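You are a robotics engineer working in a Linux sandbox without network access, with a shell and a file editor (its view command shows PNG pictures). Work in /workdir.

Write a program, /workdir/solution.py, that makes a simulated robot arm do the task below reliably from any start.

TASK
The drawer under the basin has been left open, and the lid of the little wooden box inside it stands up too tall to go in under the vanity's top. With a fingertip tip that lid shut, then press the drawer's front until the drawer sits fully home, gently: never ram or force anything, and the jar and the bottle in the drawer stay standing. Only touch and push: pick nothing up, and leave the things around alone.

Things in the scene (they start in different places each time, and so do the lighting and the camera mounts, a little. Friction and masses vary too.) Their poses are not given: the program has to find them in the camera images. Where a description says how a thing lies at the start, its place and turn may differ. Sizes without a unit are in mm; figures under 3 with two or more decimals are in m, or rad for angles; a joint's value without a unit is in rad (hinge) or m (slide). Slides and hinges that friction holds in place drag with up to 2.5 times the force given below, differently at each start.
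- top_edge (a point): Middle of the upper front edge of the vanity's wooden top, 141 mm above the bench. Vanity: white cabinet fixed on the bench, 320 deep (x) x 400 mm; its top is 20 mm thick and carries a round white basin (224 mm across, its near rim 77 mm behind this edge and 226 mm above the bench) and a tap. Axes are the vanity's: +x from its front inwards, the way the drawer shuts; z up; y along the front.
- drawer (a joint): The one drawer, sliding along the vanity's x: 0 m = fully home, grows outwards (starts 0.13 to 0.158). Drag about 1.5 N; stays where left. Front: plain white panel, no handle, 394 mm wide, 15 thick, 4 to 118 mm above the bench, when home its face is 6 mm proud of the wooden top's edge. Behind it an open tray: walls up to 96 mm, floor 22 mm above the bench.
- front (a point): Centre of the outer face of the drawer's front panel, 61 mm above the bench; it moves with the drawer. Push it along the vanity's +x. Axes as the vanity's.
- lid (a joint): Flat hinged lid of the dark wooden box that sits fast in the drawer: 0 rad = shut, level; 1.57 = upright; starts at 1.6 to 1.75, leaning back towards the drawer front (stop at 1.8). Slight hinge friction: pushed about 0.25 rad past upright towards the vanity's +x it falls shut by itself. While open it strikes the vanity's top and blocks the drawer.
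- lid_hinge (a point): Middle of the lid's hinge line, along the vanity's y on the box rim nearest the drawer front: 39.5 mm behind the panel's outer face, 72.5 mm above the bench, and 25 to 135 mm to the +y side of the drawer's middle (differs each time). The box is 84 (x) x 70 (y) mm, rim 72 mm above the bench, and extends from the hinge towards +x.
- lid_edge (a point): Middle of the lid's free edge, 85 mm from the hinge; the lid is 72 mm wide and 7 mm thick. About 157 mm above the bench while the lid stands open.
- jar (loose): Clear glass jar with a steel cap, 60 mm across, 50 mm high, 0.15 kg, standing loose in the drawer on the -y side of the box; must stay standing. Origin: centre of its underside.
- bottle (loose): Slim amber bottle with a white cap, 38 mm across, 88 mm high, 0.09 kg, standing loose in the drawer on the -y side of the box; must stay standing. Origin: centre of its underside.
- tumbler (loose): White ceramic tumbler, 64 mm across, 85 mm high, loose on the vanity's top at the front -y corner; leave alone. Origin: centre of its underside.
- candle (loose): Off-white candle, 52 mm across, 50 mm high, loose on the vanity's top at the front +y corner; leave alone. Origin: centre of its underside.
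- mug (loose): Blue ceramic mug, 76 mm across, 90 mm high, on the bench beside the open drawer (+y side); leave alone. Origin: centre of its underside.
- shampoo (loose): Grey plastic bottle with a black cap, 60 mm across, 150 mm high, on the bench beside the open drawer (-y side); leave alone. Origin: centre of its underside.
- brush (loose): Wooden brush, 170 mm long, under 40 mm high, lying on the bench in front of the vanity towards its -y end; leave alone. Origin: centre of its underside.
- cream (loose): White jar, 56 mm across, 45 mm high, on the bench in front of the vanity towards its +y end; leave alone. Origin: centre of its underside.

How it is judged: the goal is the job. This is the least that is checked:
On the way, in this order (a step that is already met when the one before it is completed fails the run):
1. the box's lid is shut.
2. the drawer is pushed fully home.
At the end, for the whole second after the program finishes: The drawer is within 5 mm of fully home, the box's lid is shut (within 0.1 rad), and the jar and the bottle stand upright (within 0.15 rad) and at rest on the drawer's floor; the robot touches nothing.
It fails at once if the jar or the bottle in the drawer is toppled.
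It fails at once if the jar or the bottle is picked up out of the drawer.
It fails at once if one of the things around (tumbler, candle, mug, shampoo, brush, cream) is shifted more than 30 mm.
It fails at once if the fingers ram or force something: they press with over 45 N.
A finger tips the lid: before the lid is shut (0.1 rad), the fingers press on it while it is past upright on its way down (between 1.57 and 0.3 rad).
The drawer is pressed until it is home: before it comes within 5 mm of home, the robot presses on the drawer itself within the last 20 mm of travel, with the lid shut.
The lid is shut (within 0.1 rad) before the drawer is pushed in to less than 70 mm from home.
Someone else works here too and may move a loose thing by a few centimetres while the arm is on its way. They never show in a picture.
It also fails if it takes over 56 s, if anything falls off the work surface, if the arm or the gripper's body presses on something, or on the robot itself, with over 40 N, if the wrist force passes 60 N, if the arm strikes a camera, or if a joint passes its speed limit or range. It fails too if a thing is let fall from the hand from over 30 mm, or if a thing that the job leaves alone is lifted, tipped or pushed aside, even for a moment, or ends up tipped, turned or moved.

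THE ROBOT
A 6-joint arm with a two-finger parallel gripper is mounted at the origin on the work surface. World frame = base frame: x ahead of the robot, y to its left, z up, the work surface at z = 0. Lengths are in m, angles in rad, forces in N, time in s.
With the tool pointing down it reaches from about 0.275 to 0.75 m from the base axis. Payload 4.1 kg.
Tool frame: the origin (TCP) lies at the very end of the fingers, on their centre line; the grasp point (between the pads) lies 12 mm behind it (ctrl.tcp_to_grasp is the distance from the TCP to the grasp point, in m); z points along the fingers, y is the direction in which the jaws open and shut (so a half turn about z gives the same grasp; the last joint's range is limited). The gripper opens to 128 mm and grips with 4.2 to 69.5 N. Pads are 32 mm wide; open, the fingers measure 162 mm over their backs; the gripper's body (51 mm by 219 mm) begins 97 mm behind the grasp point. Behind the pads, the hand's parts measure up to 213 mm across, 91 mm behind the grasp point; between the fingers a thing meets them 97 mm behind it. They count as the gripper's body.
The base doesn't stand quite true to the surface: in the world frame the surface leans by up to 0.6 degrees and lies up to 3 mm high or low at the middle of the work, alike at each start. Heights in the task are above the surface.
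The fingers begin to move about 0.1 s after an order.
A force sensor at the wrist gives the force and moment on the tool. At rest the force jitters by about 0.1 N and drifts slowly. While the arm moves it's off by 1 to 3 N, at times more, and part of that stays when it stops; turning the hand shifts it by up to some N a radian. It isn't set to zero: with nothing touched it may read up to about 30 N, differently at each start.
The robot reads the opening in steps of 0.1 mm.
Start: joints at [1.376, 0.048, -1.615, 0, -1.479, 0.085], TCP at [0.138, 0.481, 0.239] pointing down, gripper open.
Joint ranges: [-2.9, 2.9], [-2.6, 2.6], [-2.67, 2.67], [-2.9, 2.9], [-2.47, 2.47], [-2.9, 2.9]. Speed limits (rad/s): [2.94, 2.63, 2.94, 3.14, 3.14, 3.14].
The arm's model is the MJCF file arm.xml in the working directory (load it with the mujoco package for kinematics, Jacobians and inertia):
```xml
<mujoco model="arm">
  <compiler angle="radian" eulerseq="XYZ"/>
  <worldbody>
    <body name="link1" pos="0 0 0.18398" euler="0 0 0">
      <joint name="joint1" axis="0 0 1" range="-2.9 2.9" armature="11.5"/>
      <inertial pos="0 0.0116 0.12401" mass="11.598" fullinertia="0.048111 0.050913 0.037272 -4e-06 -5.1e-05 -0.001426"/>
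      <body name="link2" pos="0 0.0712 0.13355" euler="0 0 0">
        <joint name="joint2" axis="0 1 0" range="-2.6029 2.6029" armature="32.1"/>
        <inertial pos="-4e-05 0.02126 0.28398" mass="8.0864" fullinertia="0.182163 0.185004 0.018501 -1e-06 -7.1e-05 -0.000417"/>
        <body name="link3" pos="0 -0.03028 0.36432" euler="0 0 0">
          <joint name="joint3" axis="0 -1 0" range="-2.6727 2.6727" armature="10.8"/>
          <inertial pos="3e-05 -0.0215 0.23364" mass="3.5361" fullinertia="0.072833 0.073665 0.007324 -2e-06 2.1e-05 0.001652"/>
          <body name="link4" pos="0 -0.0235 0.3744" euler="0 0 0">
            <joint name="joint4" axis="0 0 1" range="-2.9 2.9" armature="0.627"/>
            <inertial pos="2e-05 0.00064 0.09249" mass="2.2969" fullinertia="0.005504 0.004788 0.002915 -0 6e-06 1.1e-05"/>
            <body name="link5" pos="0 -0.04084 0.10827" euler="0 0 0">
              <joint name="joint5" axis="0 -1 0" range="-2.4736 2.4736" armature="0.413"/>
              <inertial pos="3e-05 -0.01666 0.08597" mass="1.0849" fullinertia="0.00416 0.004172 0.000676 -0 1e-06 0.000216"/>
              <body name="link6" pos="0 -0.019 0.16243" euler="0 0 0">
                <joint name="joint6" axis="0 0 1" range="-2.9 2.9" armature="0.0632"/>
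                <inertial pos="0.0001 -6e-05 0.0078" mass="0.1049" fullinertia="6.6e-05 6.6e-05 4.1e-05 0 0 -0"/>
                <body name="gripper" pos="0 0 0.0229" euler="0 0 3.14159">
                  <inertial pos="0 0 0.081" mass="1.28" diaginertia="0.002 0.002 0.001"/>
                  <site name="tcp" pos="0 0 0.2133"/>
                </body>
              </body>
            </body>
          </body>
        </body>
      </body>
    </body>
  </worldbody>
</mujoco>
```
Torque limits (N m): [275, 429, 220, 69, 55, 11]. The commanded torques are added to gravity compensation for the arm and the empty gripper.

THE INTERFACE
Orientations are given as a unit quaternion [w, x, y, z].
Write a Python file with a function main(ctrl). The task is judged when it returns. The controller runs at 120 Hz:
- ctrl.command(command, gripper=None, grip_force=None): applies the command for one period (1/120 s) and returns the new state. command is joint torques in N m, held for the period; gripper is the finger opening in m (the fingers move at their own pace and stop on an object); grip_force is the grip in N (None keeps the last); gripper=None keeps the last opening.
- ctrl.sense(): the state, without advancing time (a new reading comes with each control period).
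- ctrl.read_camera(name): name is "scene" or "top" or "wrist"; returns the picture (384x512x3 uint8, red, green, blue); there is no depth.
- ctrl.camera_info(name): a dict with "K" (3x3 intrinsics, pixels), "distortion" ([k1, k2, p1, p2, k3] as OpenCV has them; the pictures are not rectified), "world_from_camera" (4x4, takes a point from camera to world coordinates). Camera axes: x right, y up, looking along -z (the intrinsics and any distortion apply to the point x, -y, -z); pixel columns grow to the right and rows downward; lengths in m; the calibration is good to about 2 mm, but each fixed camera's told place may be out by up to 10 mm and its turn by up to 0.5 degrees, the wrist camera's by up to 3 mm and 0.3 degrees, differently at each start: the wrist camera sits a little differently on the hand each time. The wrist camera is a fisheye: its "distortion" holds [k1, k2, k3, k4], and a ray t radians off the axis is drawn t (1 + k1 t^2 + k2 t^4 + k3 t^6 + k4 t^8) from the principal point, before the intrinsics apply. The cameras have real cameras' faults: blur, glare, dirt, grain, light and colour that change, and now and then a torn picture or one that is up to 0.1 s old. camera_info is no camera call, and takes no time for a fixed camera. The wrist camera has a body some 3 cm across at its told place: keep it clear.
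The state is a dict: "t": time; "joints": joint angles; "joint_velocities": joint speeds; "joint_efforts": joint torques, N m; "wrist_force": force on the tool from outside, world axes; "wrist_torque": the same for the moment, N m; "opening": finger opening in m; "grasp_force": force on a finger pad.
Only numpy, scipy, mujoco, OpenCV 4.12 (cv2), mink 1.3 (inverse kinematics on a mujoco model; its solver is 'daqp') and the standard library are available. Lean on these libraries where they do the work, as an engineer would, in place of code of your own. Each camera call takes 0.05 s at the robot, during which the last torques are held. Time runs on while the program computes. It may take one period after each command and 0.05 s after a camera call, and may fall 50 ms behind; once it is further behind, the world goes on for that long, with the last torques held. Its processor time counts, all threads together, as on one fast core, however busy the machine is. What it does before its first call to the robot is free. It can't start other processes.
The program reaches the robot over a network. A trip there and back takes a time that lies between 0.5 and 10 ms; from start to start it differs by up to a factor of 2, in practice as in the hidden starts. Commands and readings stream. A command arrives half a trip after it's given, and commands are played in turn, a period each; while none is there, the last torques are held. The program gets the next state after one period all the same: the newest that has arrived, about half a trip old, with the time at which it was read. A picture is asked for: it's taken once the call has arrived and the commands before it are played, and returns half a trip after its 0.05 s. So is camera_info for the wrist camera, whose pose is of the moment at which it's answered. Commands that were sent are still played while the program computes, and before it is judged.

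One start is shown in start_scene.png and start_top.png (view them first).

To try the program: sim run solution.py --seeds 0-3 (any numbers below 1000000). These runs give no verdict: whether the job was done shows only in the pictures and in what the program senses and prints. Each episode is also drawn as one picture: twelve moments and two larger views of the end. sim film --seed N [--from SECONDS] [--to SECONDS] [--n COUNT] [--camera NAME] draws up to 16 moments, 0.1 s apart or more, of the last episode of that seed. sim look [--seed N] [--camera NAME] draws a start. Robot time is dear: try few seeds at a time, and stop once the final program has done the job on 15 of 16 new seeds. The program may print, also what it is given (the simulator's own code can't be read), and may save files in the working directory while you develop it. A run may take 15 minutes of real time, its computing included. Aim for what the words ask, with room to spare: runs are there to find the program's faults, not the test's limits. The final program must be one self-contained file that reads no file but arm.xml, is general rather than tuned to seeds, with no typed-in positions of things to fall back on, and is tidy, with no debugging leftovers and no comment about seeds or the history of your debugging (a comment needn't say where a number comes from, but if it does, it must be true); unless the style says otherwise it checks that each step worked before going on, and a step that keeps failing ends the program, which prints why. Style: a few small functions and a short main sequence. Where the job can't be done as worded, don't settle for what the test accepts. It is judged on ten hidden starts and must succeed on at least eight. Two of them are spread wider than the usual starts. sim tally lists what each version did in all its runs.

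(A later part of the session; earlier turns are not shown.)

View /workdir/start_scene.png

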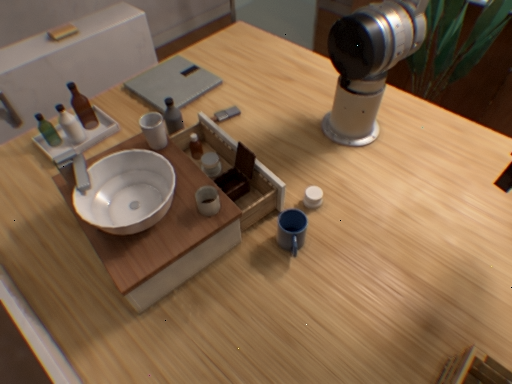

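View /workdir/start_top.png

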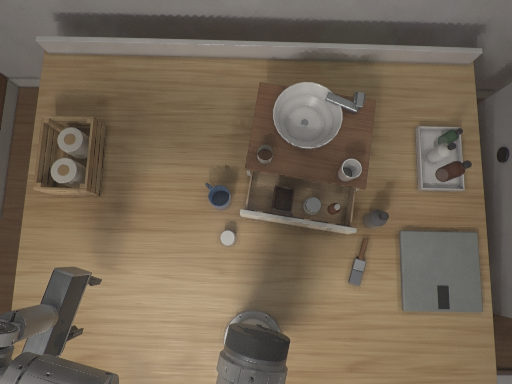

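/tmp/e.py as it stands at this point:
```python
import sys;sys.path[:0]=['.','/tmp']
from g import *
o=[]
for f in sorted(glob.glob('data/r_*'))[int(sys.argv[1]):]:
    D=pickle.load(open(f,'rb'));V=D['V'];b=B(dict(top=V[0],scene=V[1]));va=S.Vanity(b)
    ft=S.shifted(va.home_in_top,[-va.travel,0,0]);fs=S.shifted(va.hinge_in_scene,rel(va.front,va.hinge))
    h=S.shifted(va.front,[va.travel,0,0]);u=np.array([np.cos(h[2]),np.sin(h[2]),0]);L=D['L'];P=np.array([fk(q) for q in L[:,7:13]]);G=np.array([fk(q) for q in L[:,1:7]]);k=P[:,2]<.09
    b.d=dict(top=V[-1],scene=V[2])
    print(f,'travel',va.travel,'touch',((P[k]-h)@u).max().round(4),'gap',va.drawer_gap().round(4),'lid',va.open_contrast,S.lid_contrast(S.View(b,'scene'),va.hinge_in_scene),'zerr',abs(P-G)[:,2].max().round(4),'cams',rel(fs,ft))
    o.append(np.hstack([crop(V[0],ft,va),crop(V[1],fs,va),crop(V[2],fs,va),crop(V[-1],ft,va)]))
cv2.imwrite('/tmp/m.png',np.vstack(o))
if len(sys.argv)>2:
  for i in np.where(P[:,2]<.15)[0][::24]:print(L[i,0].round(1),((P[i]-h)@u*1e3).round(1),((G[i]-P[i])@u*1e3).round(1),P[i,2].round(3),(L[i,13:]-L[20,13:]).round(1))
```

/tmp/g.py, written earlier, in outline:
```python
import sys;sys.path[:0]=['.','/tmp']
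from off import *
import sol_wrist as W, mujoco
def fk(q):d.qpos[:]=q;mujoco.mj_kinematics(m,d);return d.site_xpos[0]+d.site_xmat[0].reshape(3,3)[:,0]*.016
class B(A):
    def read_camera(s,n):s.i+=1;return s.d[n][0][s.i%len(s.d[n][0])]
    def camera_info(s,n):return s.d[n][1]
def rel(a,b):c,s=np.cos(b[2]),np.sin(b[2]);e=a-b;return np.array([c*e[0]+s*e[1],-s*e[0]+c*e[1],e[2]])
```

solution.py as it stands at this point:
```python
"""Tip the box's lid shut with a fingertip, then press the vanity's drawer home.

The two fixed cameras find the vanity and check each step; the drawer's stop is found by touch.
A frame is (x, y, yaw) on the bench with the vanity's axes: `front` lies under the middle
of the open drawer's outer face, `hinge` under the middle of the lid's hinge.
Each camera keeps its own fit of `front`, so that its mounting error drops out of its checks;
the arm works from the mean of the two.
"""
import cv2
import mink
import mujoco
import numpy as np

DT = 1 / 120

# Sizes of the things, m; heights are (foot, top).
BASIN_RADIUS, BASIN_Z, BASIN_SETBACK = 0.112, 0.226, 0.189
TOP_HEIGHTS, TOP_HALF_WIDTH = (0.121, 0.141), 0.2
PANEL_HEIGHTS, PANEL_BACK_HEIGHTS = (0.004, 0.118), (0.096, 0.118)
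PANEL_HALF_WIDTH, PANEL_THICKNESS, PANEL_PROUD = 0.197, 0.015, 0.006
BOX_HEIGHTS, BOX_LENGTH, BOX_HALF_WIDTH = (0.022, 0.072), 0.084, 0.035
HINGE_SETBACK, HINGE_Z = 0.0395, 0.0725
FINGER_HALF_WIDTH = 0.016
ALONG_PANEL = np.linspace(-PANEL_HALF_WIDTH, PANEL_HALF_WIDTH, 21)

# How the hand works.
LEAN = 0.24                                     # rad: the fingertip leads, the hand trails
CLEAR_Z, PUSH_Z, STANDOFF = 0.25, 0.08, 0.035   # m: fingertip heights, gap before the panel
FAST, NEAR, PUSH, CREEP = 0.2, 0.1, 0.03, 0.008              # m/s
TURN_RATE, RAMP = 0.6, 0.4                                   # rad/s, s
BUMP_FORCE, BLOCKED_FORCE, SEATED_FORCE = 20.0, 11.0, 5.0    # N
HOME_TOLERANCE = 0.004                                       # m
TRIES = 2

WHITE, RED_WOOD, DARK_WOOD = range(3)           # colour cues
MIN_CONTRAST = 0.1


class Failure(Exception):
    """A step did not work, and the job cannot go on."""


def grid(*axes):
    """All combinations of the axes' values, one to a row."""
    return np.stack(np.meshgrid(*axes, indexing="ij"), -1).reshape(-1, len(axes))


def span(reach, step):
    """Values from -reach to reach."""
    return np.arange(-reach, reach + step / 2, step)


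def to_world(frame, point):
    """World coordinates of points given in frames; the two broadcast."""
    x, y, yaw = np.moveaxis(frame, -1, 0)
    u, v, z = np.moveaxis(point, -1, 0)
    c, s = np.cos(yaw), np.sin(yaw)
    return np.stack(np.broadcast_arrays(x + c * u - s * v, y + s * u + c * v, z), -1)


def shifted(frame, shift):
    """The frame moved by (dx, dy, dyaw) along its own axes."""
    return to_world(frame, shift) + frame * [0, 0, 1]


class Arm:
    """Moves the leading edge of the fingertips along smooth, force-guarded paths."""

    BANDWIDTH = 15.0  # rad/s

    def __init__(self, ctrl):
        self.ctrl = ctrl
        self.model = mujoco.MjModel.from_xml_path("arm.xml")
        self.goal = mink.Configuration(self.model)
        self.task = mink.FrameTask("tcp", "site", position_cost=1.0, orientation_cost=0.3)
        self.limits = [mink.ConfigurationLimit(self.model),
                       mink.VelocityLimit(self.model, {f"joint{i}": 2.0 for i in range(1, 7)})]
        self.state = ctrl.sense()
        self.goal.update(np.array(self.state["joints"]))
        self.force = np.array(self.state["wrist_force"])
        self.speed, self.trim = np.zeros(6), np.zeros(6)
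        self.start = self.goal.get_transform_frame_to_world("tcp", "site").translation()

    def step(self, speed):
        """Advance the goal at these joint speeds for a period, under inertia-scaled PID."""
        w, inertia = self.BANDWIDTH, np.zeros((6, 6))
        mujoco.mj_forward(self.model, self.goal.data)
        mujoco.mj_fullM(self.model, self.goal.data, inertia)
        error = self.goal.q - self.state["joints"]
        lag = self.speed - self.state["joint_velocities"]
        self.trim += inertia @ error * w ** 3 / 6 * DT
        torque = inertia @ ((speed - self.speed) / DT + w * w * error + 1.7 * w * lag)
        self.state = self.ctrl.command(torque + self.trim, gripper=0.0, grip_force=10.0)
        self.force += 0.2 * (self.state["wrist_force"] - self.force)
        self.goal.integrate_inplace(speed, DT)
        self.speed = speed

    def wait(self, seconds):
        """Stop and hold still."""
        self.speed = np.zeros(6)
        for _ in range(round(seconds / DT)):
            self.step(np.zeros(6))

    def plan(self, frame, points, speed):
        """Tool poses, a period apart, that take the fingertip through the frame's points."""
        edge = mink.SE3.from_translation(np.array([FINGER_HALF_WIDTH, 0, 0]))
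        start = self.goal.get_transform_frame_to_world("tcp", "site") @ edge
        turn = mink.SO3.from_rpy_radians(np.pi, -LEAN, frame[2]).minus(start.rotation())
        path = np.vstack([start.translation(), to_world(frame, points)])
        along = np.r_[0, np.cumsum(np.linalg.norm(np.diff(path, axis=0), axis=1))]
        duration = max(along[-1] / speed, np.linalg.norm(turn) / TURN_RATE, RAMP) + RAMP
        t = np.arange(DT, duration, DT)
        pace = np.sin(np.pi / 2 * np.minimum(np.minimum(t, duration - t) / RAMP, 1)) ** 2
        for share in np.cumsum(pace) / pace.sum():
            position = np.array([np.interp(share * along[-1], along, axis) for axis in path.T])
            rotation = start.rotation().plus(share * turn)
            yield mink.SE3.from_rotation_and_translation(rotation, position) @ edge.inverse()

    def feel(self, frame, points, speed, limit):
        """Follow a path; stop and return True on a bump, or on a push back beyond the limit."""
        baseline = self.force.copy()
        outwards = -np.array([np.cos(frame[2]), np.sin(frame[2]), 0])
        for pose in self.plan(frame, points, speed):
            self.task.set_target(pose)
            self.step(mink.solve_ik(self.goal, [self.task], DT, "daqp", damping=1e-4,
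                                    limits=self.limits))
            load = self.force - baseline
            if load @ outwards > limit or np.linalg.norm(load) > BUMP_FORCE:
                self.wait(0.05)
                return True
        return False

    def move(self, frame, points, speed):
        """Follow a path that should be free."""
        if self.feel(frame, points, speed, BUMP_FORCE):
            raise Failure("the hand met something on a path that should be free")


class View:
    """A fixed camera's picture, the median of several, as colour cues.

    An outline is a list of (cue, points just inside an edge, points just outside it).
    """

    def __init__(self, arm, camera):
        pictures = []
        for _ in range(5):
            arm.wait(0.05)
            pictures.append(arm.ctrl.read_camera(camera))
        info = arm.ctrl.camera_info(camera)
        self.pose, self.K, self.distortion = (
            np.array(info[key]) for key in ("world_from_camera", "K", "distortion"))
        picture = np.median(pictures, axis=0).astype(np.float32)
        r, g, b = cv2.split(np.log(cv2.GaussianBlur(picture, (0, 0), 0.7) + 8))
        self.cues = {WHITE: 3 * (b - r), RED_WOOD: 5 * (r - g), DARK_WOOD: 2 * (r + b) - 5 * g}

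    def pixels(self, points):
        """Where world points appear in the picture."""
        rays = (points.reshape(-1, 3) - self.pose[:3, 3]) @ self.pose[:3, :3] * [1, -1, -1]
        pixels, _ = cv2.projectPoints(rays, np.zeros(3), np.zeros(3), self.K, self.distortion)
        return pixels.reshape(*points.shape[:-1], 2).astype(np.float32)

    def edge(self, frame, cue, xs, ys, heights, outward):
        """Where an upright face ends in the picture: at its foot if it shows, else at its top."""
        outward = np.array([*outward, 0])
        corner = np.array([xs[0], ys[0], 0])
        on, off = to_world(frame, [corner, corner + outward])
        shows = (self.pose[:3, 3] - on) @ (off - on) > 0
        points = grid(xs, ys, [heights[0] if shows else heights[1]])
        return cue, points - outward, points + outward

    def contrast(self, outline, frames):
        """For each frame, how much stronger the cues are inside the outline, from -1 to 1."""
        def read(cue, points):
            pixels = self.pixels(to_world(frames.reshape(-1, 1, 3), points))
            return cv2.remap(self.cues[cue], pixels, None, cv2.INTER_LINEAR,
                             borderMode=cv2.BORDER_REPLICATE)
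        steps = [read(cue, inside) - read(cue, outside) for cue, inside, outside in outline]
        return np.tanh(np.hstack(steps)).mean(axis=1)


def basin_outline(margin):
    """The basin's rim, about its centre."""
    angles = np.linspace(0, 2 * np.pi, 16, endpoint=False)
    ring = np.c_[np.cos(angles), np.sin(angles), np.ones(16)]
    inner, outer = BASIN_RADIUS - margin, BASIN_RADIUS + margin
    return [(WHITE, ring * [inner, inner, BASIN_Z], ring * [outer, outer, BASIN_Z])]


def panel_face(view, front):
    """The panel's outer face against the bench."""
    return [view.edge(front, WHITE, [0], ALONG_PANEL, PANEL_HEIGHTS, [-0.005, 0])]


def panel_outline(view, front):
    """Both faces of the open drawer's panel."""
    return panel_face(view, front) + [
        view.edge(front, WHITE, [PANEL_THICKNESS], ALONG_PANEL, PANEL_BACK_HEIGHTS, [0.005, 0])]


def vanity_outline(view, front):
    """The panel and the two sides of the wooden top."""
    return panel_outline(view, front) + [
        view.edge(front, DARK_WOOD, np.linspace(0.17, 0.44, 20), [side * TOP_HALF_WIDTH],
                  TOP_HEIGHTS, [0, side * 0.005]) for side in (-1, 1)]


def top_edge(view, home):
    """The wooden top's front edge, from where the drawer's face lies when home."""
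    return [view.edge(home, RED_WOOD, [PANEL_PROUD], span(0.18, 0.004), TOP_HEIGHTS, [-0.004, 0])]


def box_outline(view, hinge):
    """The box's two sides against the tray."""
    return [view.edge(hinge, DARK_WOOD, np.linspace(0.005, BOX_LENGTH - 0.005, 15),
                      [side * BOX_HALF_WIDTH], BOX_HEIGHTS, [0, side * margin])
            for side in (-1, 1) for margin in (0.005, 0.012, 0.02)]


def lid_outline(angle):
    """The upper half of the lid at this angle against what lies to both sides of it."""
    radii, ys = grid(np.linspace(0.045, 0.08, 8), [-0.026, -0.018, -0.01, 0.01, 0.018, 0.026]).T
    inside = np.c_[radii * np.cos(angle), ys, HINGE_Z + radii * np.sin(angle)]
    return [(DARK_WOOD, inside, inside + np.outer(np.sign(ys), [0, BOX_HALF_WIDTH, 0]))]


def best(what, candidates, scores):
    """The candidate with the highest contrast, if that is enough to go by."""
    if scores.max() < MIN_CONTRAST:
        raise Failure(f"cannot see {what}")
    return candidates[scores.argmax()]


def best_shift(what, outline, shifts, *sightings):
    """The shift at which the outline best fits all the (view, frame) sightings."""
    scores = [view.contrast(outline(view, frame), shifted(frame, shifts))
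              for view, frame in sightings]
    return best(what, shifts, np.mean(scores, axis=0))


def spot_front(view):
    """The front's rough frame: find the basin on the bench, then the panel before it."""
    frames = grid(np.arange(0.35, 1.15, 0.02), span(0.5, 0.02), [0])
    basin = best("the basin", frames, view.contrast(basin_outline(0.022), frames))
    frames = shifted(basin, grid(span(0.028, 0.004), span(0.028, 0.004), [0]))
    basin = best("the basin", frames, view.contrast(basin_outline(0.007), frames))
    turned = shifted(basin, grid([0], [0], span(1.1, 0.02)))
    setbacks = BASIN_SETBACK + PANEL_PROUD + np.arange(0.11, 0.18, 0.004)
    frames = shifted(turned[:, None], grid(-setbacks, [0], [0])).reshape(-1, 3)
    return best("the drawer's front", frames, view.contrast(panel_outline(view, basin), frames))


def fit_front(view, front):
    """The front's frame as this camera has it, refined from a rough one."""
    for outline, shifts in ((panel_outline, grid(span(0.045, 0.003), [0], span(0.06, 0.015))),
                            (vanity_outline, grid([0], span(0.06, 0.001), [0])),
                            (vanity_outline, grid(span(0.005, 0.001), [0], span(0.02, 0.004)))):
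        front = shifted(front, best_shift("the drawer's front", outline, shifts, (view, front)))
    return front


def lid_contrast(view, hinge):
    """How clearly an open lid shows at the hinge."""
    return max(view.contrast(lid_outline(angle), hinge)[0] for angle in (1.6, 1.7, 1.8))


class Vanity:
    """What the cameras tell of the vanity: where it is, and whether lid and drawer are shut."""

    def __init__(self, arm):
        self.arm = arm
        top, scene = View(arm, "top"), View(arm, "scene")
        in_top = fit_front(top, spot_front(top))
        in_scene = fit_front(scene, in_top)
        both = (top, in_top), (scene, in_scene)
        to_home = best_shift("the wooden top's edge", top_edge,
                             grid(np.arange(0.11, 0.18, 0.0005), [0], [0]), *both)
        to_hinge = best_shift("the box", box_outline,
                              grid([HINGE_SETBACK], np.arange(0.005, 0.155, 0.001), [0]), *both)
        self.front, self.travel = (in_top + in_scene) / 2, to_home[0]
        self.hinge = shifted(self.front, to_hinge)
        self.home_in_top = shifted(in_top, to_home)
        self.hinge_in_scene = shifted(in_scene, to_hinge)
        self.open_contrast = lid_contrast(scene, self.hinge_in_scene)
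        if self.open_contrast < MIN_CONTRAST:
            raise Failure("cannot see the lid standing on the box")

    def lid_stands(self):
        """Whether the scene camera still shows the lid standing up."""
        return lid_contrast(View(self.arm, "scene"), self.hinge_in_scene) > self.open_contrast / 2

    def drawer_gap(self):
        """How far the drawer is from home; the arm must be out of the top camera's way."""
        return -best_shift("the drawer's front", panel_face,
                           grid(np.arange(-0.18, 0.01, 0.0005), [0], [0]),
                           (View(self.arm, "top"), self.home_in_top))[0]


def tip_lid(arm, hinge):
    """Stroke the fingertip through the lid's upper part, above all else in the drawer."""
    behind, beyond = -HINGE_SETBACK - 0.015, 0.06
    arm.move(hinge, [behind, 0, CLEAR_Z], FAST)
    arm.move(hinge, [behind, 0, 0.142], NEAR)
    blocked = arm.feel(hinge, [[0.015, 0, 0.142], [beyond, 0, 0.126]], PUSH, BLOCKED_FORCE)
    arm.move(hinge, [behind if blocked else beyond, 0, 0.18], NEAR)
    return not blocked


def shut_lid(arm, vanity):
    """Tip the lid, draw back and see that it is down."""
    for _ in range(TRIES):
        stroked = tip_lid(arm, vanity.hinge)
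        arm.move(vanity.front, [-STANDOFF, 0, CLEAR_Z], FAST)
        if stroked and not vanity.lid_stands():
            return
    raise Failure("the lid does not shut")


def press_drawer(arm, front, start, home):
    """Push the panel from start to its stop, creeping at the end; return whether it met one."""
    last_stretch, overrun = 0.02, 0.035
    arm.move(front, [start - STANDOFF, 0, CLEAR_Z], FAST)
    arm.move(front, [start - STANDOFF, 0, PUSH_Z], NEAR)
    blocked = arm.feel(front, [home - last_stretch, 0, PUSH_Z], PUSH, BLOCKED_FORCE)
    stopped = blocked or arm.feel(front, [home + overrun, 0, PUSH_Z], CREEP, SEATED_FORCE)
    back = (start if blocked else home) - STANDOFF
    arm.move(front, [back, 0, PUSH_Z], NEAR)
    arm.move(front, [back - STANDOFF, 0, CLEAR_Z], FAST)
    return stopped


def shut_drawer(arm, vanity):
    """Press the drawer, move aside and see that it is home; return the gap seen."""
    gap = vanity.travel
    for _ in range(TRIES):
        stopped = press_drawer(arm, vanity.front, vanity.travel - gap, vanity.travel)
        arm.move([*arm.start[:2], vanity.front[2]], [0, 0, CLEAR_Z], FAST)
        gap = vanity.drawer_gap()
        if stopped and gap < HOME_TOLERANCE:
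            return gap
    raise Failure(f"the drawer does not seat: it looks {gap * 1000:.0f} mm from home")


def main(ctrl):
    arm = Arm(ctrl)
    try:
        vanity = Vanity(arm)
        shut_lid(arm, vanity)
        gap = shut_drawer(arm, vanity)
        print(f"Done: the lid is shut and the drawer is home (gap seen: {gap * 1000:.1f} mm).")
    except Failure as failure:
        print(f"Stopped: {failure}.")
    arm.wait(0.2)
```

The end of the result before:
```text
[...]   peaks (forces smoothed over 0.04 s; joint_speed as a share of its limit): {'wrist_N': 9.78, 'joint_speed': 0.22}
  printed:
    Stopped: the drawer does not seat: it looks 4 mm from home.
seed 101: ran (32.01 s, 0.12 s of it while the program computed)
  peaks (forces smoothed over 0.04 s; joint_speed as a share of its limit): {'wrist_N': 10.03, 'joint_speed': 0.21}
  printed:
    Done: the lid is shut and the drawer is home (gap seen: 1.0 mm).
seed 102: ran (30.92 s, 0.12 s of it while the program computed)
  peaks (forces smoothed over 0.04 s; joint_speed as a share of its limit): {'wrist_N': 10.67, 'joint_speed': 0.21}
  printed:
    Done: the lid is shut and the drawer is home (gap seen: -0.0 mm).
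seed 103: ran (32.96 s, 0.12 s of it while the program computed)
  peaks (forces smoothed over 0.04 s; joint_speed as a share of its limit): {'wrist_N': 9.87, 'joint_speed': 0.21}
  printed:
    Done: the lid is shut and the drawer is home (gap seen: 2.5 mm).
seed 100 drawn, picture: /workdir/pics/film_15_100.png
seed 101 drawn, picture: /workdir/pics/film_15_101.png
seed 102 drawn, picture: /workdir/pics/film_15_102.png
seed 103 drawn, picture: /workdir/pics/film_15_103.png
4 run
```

```bash
cd /workdir; cat solution.py /tmp/wrap.py > dev.py; sim run dev.py --seeds 100 | head -5; python /tmp/e.py 0; cat > /tmp/k.py <<'E'
import sys;sys.path[:0]=['.','/tmp']
from g import *
np.set_printoptions(precision=2)
for f in sorted(glob.glob('data/r_*')):
    D=pickle.load(open(f,'rb'));V=D['V'];b=B(dict(top=V[0],scene=V[1]));va=S.Vanity(b);h=va.home_in_top;ft=S.shifted(h,[-va.travel,0,0])
    v0,v1=S.View(A(V[0]),''),S.View(A(V[-1]),'');xs=S.span(.012,.00025);sh=S.grid(xs,[0],[0])
    def pk(v,fr,cue,x,H,mg):return xs[v.contrast([v.edge(fr,cue,[x],S.span(.18,.004),H,[mg,0])],S.shifted(fr,sh)).argmax()]*1e3
    print(f,va.travel)
    for mg in (.005,.002):print('  margin',mg,'foot0,foot1,edge0,edge1,back0',np.array([pk(v0,ft,0,0,S.PANEL_HEIGHTS,-mg),pk(v1,h,0,0,S.PANEL_HEIGHTS,-mg),pk(v0,h,1,.006,S.TOP_HEIGHTS,-mg),pk(v1,h,1,.006,S.TOP_HEIGHTS,-mg),pk(v0,ft,0,.015,S.PANEL_BACK_HEIGHTS,mg)]))
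    L=D['L'];u=np.array([np.cos(h[2]),np.sin(h[2]),0]);P=np.array([fk(q) for q in L[:,7:13]]);k=np.where(P[:,2]<.0805)[0];x=(P[k]-va.front)@u;F=-(L[k,13:]-L[k[20:60],13:].mean(0))@u
    print('  touch travel',x.max()-x[np.argmax(F>1.0)],'peak',F.max())
E
python /tmp/k.py
```

View /tmp/m.png

```text
seed 100: ran (45.43 s, 0.12 s of it while the program computed)
  peaks (forces smoothed over 0.04 s; joint_speed as a share of its limit): {'wrist_N': 9.78, 'joint_speed': 0.22}
  printed:
    Stopped: the drawer does not seat: it looks 4 mm from home.
    [0.787 0.799 0.584 0.586 0.45  0.459 0.55  0.33  0.346 0.356 0.188 0.649 0.655 0.657 0.73  0.788 0.014 0.011 0.014 0.598 0.598]
data/r_1799217477800.pkl travel 0.138 touch -0.0043 gap -0.0 lid 0.8050124 0.006753702 zerr 0.0007 cams [ 0.014 -0.014 -0.004]
data/r_1799217478743.pkl travel 0.1325 touch -0.0008 gap 0.0015 lid 0.9728966 -0.034373004 zerr 0.0009 cams [ 0.003 -0.003 -0.012]
data/r_1799217480690.pkl travel 0.138 touch 0.0041 gap 0.002 lid 0.80868834 0.073125206 zerr 0.0011 cams [-0.005 -0.004  0.   ]
data/r_1799218054026.pkl travel 0.16050000000000003 touch -0.0017 gap 0.0045 lid 0.7883835 0.014333315 zerr 0.0012 cams [0.008 0.006 0.004]
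data/r_1799217477800.pkl 0.138
  margin 0.005 foot0,foot1,edge0,edge1,back0 [12.   -0.25 -0.25  1.25 -0.25]
  margin 0.002 foot0,foot1,edge0,edge1,back0 [12.   -0.25 -0.25  1.    0.25]
  touch travel 0.1386001013539651 peak 4.751507013842476
data/r_1799217478743.pkl 0.1325
  margin 0.005 foot0,foot1,edge0,edge1,back0 [-0.25 -1.75  0.    0.75  1.  ]
  margin 0.002 foot0,foot1,edge0,edge1,back0 [-0.25 -2.    0.    0.75  1.25]
  touch travel 0.13145971850286023 peak 7.000229279548778
data/r_1799217480690.pkl 0.138
  margin 0.005 foot0,foot1,edge0,edge1,back0 [-0.75 -1.75  0.5   0.   -0.25]
  margin 0.002 foot0,foot1,edge0,edge1,back0 [-1.25 -1.75  0.5  -0.5   0.  ]
  touch travel 0.13838519967983948 peak 7.974255366885526
data/r_1799218054026.pkl 0.16050000000000003
  margin 0.005 foot0,foot1,edge0,edge1,back0 [-1.   -4.5  -1.75 -1.5   2.75]
  margin 0.002 foot0,foot1,edge0,edge1,back0 [-0.75 -4.5  -1.75 -1.75  2.5 ]
  touch travel 0.15713890585599896 peak 6.710302022334092
```

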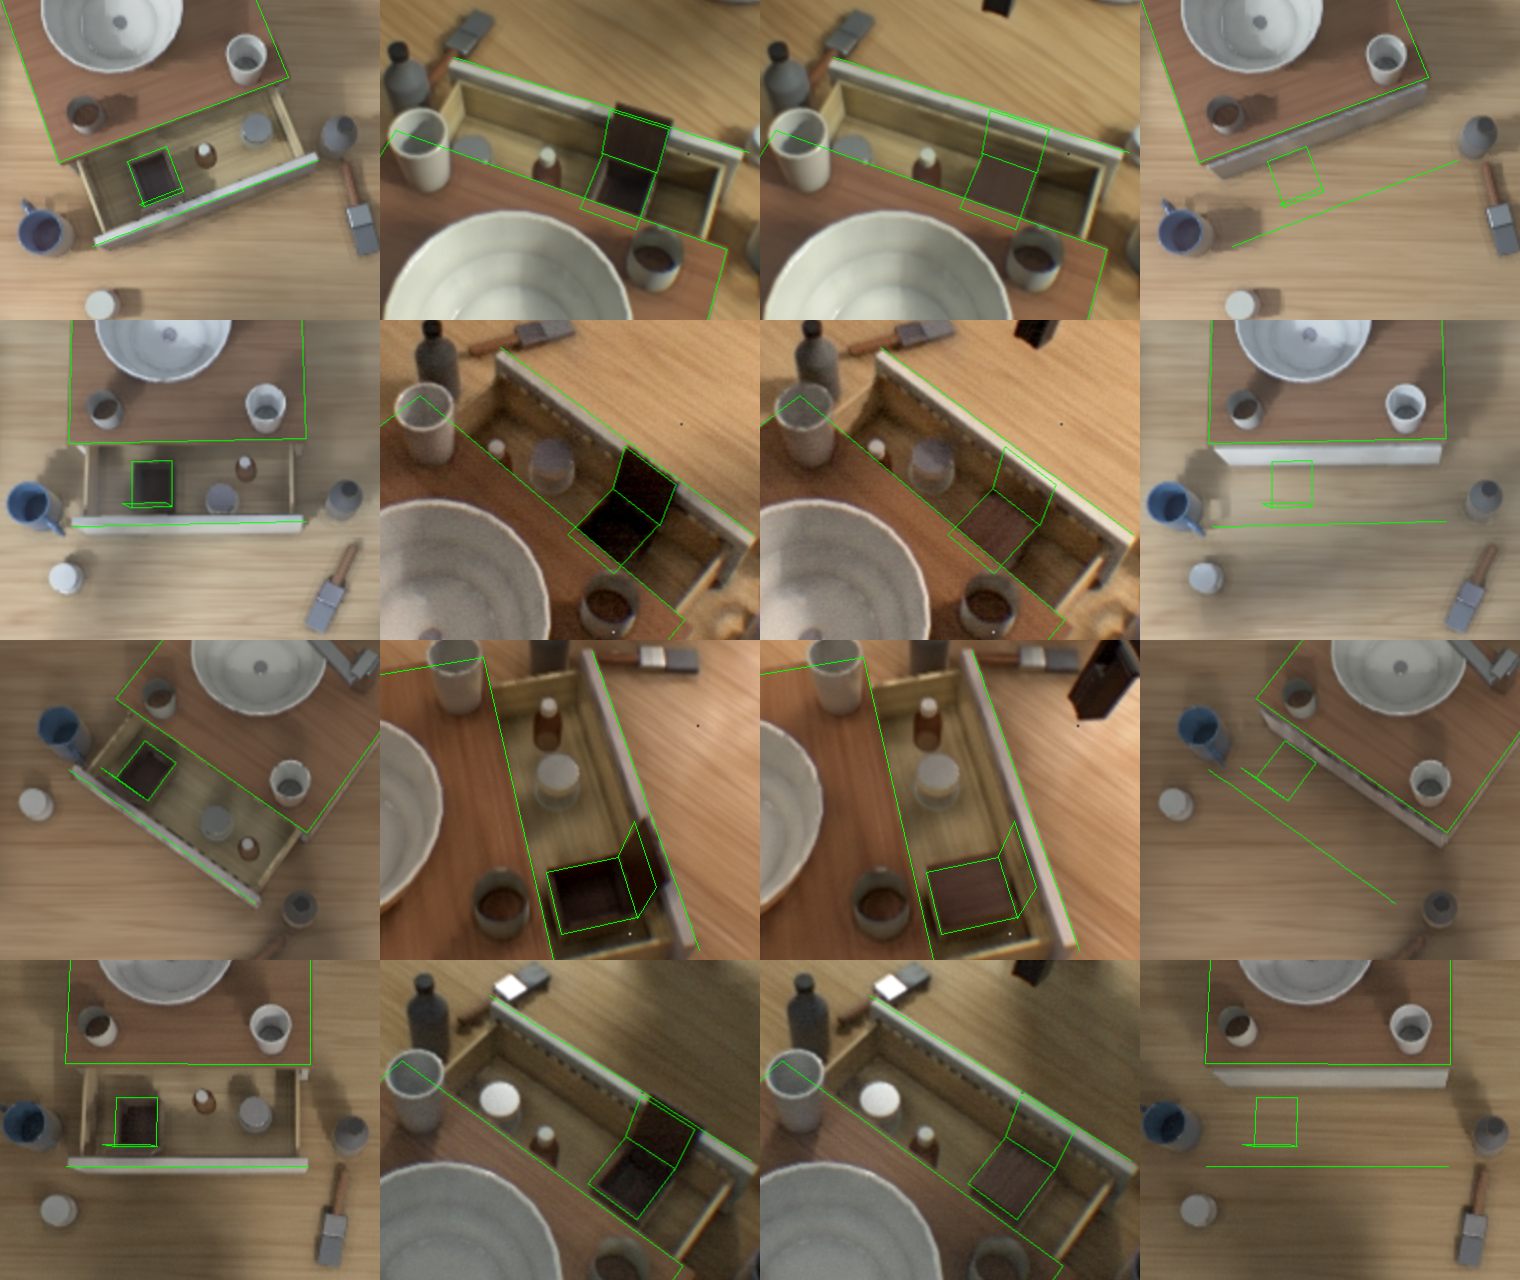

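```bash
cd /workdir; python - <<'E'
s=open('solution.py').read()
def r(a,b):
    global s
    assert a in s,a
    s=s.replace(a,b)
r('''        return -best_shift("the drawer's front", panel_face,
                           grid(np.arange(-0.18, 0.01, 0.0005), [0], [0]),
                           (View(self.arm, "top"), self.home_in_top))[0]
''','''        sighting = View(self.arm, "top"), self.home_in_top
        home = best_shift("the wooden top's edge", top_edge,
                          grid(span(0.008, 0.0005), [0], [0]), sighting)
        face = best_shift("the drawer's front", panel_face,
                          grid(np.arange(-0.18, 0.01, 0.0005), [0], [0]), sighting)
        return home[0] - face[0]
''')
r("HOME_TOLERANCE = 0.004                                       # m","HOME_TOLERANCE = 0.0045                         # m, as seen; a shut drawer reads about 2 mm")
open('solution.py','w').write(s)
E
sim run solution.py --seeds 200-203 | grep -v drawn; sim film --seed 200 --from 6 --to 24 --n 16 --camera wrist
```

```text
seed 200: ran (32.17 s, 0.12 s of it while the program computed)
  peaks (forces smoothed over 0.04 s; joint_speed as a share of its limit): {'wrist_N': 10.48, 'joint_speed': 0.2}
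  printed:
    Done: the lid is shut and the drawer is home (gap seen: 3.5 mm).
seed 201: ran (32.09 s, 0.13 s of it while the program computed)
  peaks (forces smoothed over 0.04 s; joint_speed as a share of its limit): {'wrist_N': 10.18, 'joint_speed': 0.21}
  printed:
    Done: the lid is shut and the drawer is home (gap seen: 1.0 mm).
seed 202: ran (31.89 s, 0.12 s of it while the program computed)
  peaks (forces smoothed over 0.04 s; joint_speed as a share of its limit): {'wrist_N': 8.32, 'joint_speed': 0.21}
  printed:
    Done: the lid is shut and the drawer is home (gap seen: 1.5 mm).
seed 203: ran (31.3 s, 0.12 s of it while the program computed)
  peaks (forces smoothed over 0.04 s; joint_speed as a share of its limit): {'wrist_N': 9.71, 'joint_speed': 0.21}
  printed:
    Done: the lid is shut and the drawer is home (gap seen: 3.0 mm).
4 run
picture: /workdir/pics/part_1_200.png
```

View /workdir/pics/part_1_200.png

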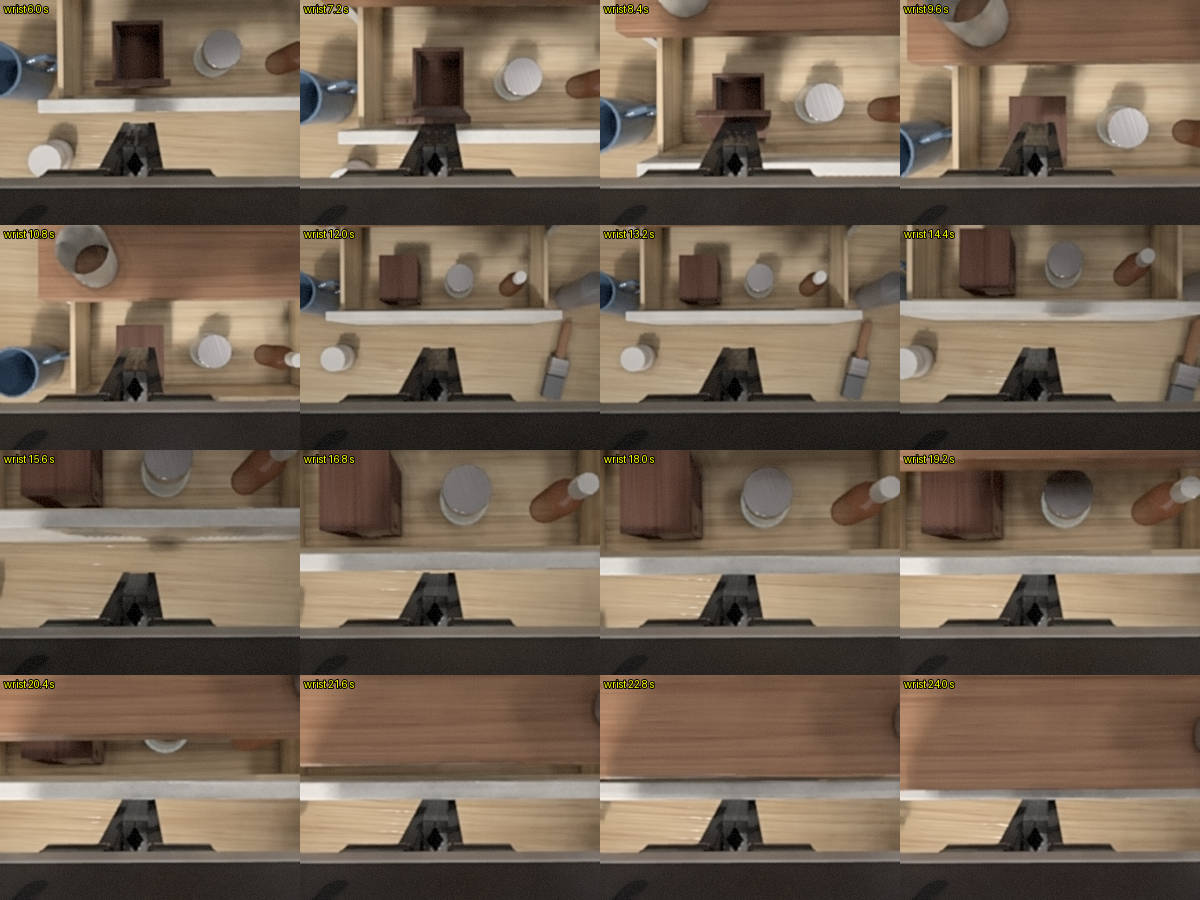

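```bash
cd /workdir; sim run solution.py --seeds 204-215 | tee /tmp/final.txt | grep -v -e drawn -e printed; sim tally
```

```text
seed 204: ran (30.95 s, 0.12 s of it while the program computed)
  peaks (forces smoothed over 0.04 s; joint_speed as a share of its limit): {'wrist_N': 10.03, 'joint_speed': 0.2}
    Done: the lid is shut and the drawer is home (gap seen: -0.0 mm).
seed 205: ran (31.64 s, 0.12 s of it while the program computed)
  peaks (forces smoothed over 0.04 s; joint_speed as a share of its limit): {'wrist_N': 8.98, 'joint_speed': 0.21}
    Done: the lid is shut and the drawer is home (gap seen: 0.5 mm).
seed 206: ran (31.99 s, 0.13 s of it while the program computed)
  peaks (forces smoothed over 0.04 s; joint_speed as a share of its limit): {'wrist_N': 11.15, 'joint_speed': 0.22}
    Done: the lid is shut and the drawer is home (gap seen: 2.0 mm).
seed 207: ran (33.63 s, 0.12 s of it while the program computed)
  peaks (forces smoothed over 0.04 s; joint_speed as a share of its limit): {'wrist_N': 9.51, 'joint_speed': 0.21}
    Done: the lid is shut and the drawer is home (gap seen: 2.5 mm).
seed 208: ran (31.36 s, 0.12 s of it while the program computed)
  peaks (forces smoothed over 0.04 s; joint_speed as a share of its limit): {'wrist_N': 9.46, 'joint_speed': 0.21}
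    Done: the lid is shut and the drawer is home (gap seen: 2.0 mm).
seed 209: ran (30.97 s, 0.12 s of it while the program computed)
  peaks (forces smoothed over 0.04 s; joint_speed as a share of its limit): {'wrist_N': 10.0, 'joint_speed': 0.21}
    Done: the lid is shut and the drawer is home (gap seen: -0.0 mm).
seed 210: ran (31.52 s, 0.12 s of it while the program computed)
  peaks (forces smoothed over 0.04 s; joint_speed as a share of its limit): {'wrist_N': 9.8, 'joint_speed': 0.22}
    Done: the lid is shut and the drawer is home (gap seen: 2.0 mm).
seed 211: ran (32.52 s, 0.12 s of it while the program computed)
  peaks (forces smoothed over 0.04 s; joint_speed as a share of its limit): {'wrist_N': 11.15, 'joint_speed': 0.21}
    Done: the lid is shut and the drawer is home (gap seen: 1.5 mm).
seed 212: ran (33.74 s, 0.12 s of it while the program computed)
  peaks (forces smoothed over 0.04 s; joint_speed as a share of its limit): {'wrist_N': 11.69, 'joint_speed': 0.22}
    Done: the lid is shut and the drawer is home (gap seen: 1.5 mm).
seed 213: ran (30.68 s, 0.12 s of it while the program computed)
  peaks (forces smoothed over 0.04 s; joint_speed as a share of its limit): {'wrist_N': 11.62, 'joint_speed': 0.2}
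    Done: the lid is shut and the drawer is home (gap seen: 2.5 mm).
seed 214: ran (31.72 s, 0.12 s of it while the program computed)
  peaks (forces smoothed over 0.04 s; joint_speed as a share of its limit): {'wrist_N': 8.59, 'joint_speed': 0.22}
    Done: the lid is shut and the drawer is home (gap seen: 2.5 mm).
seed 215: ran (31.95 s, 0.12 s of it while the program computed)
  peaks (forces smoothed over 0.04 s; joint_speed as a share of its limit): {'wrist_N': 11.32, 'joint_speed': 0.25}
    Done: the lid is shut and the drawer is home (gap seen: 1.0 mm).
12 run
version 1, grab.py: 2 runs, on seeds 0-1; peak wrist force 0 N, highest fall 0 mm, largest shift of a thing to be left alone 0 mm
version 2, look.py: 3 runs, on seeds 9-11; peak wrist force 2 N, highest fall 0 mm, largest shift of a thing to be left alone 0 mm
version 3, dev.py: 3 runs, on seeds 0-2; peak wrist force 10 N, highest fall 0 mm, largest shift of a thing to be left alone 0 mm
version 4, dev.py: 3 runs, on seeds 1,5,19; peak wrist force 10 N, highest fall 0 mm, largest shift of a thing to be left alone 0 mm
version 5, solution.py: 4 runs, on seeds 100-103; peak wrist force 11 N, highest fall 0 mm, largest shift of a thing to be left alone 0 mm
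version 6, dev.py: 1 runs, on seeds 100; peak wrist force 10 N, highest fall 0 mm, largest shift of a thing to be left alone 0 mm
version 7, solution.py as it stands: 16 runs, on seeds 200-215; peak wrist force 12 N, highest fall 0 mm, largest shift of a thing to be left alone 0 mm
```

```bash
cd /workdir; for s in $(seq 200 215); do p=$(sim film --seed $s --from 18.5 --to 19 --n 2 --camera wrist | cut -d' ' -f2); cp $p /tmp/w_$s.png; done; python - <<'E'
import cv2,glob,numpy as np
o=[]
for s in range(200,216):
    f=cv2.imread(glob.glob(f'pics/film_*_{s}.png')[0]);w=cv2.imread(f'/tmp/w_{s}.png');h=w.shape[0]
    o.append(np.hstack([cv2.resize(w[:,:h*4//3],(300,225)),cv2.resize(f[720:990,750:1050],(250,225))]))
cv2.imwrite('/tmp/m.png',np.vstack([np.hstack(o[i:i+4]) for i in range(0,16,4)]))
E
mkdir -p /tmp/scratch; mv base.py grab.py look.py dev.py data /tmp/scratch/; rm -rf __pycache__; ls
```

View /tmp/m.png

```text
arm.xml
pics
solution.py
start_scene.png
start_top.png
```

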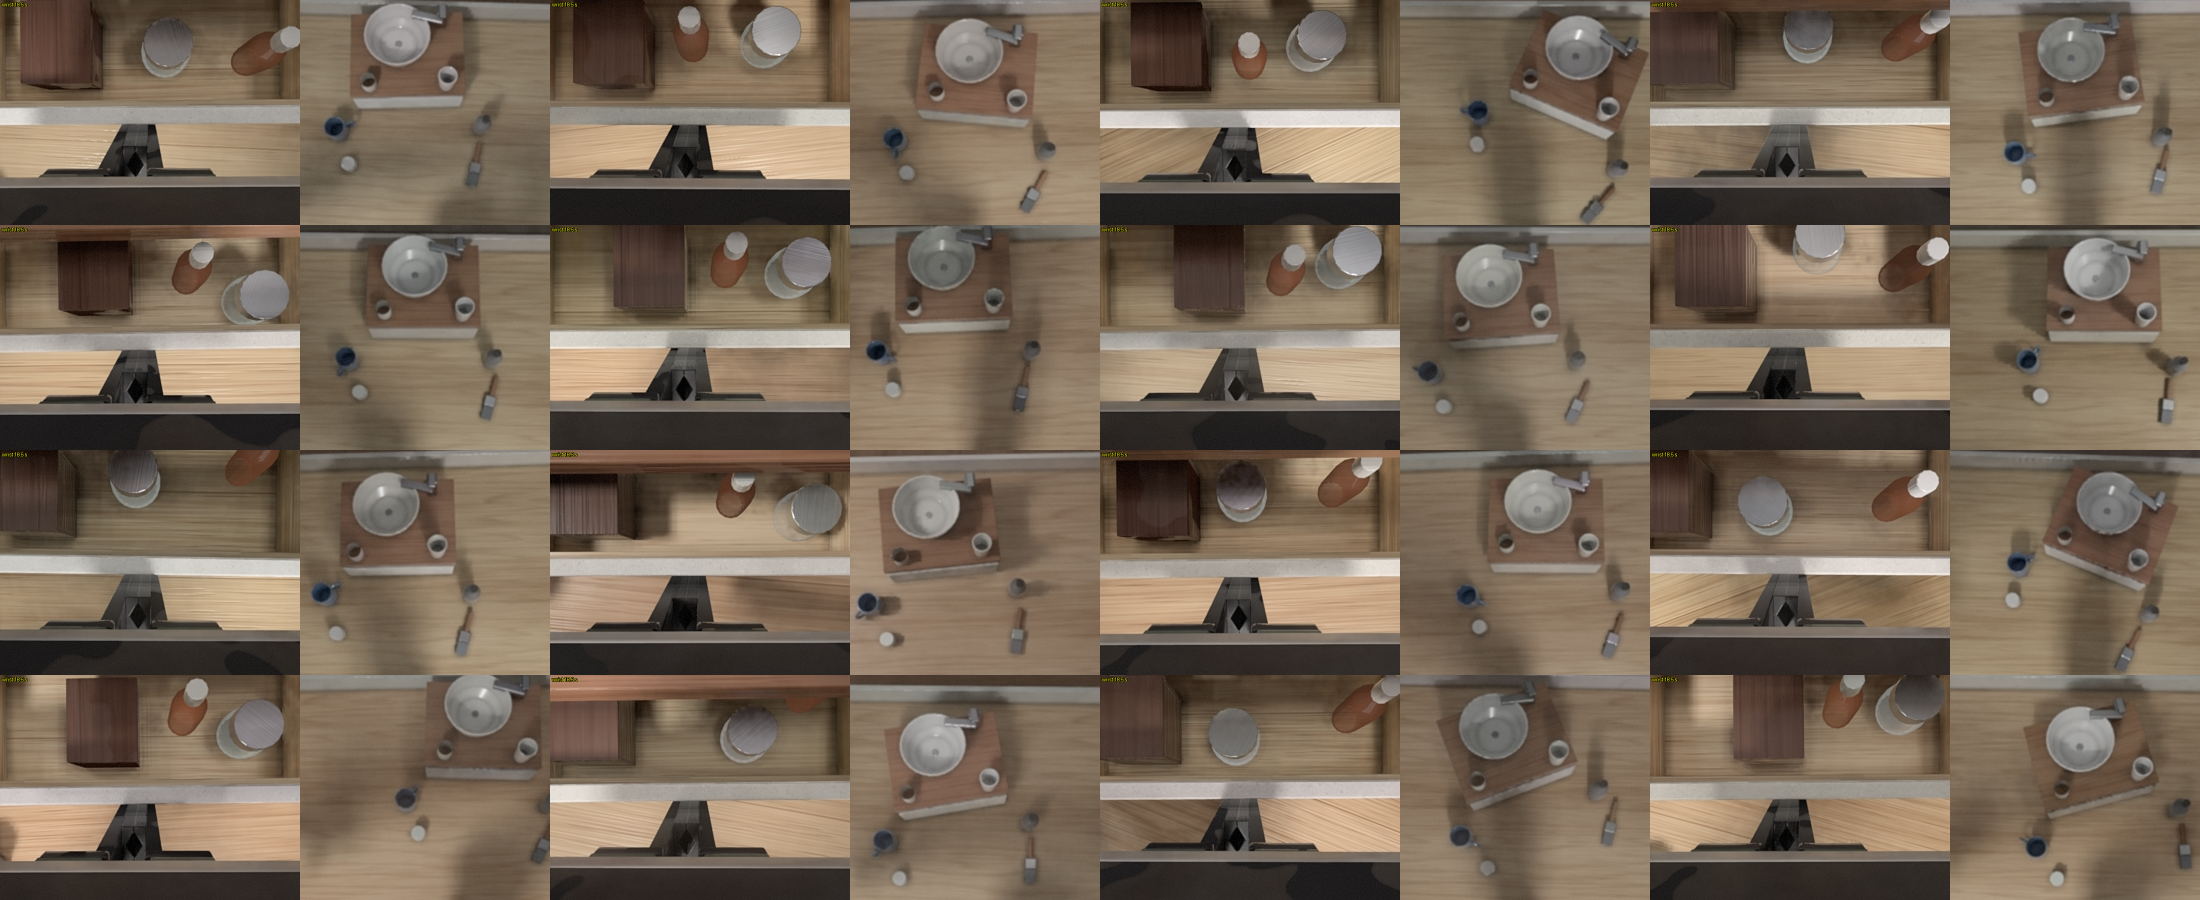

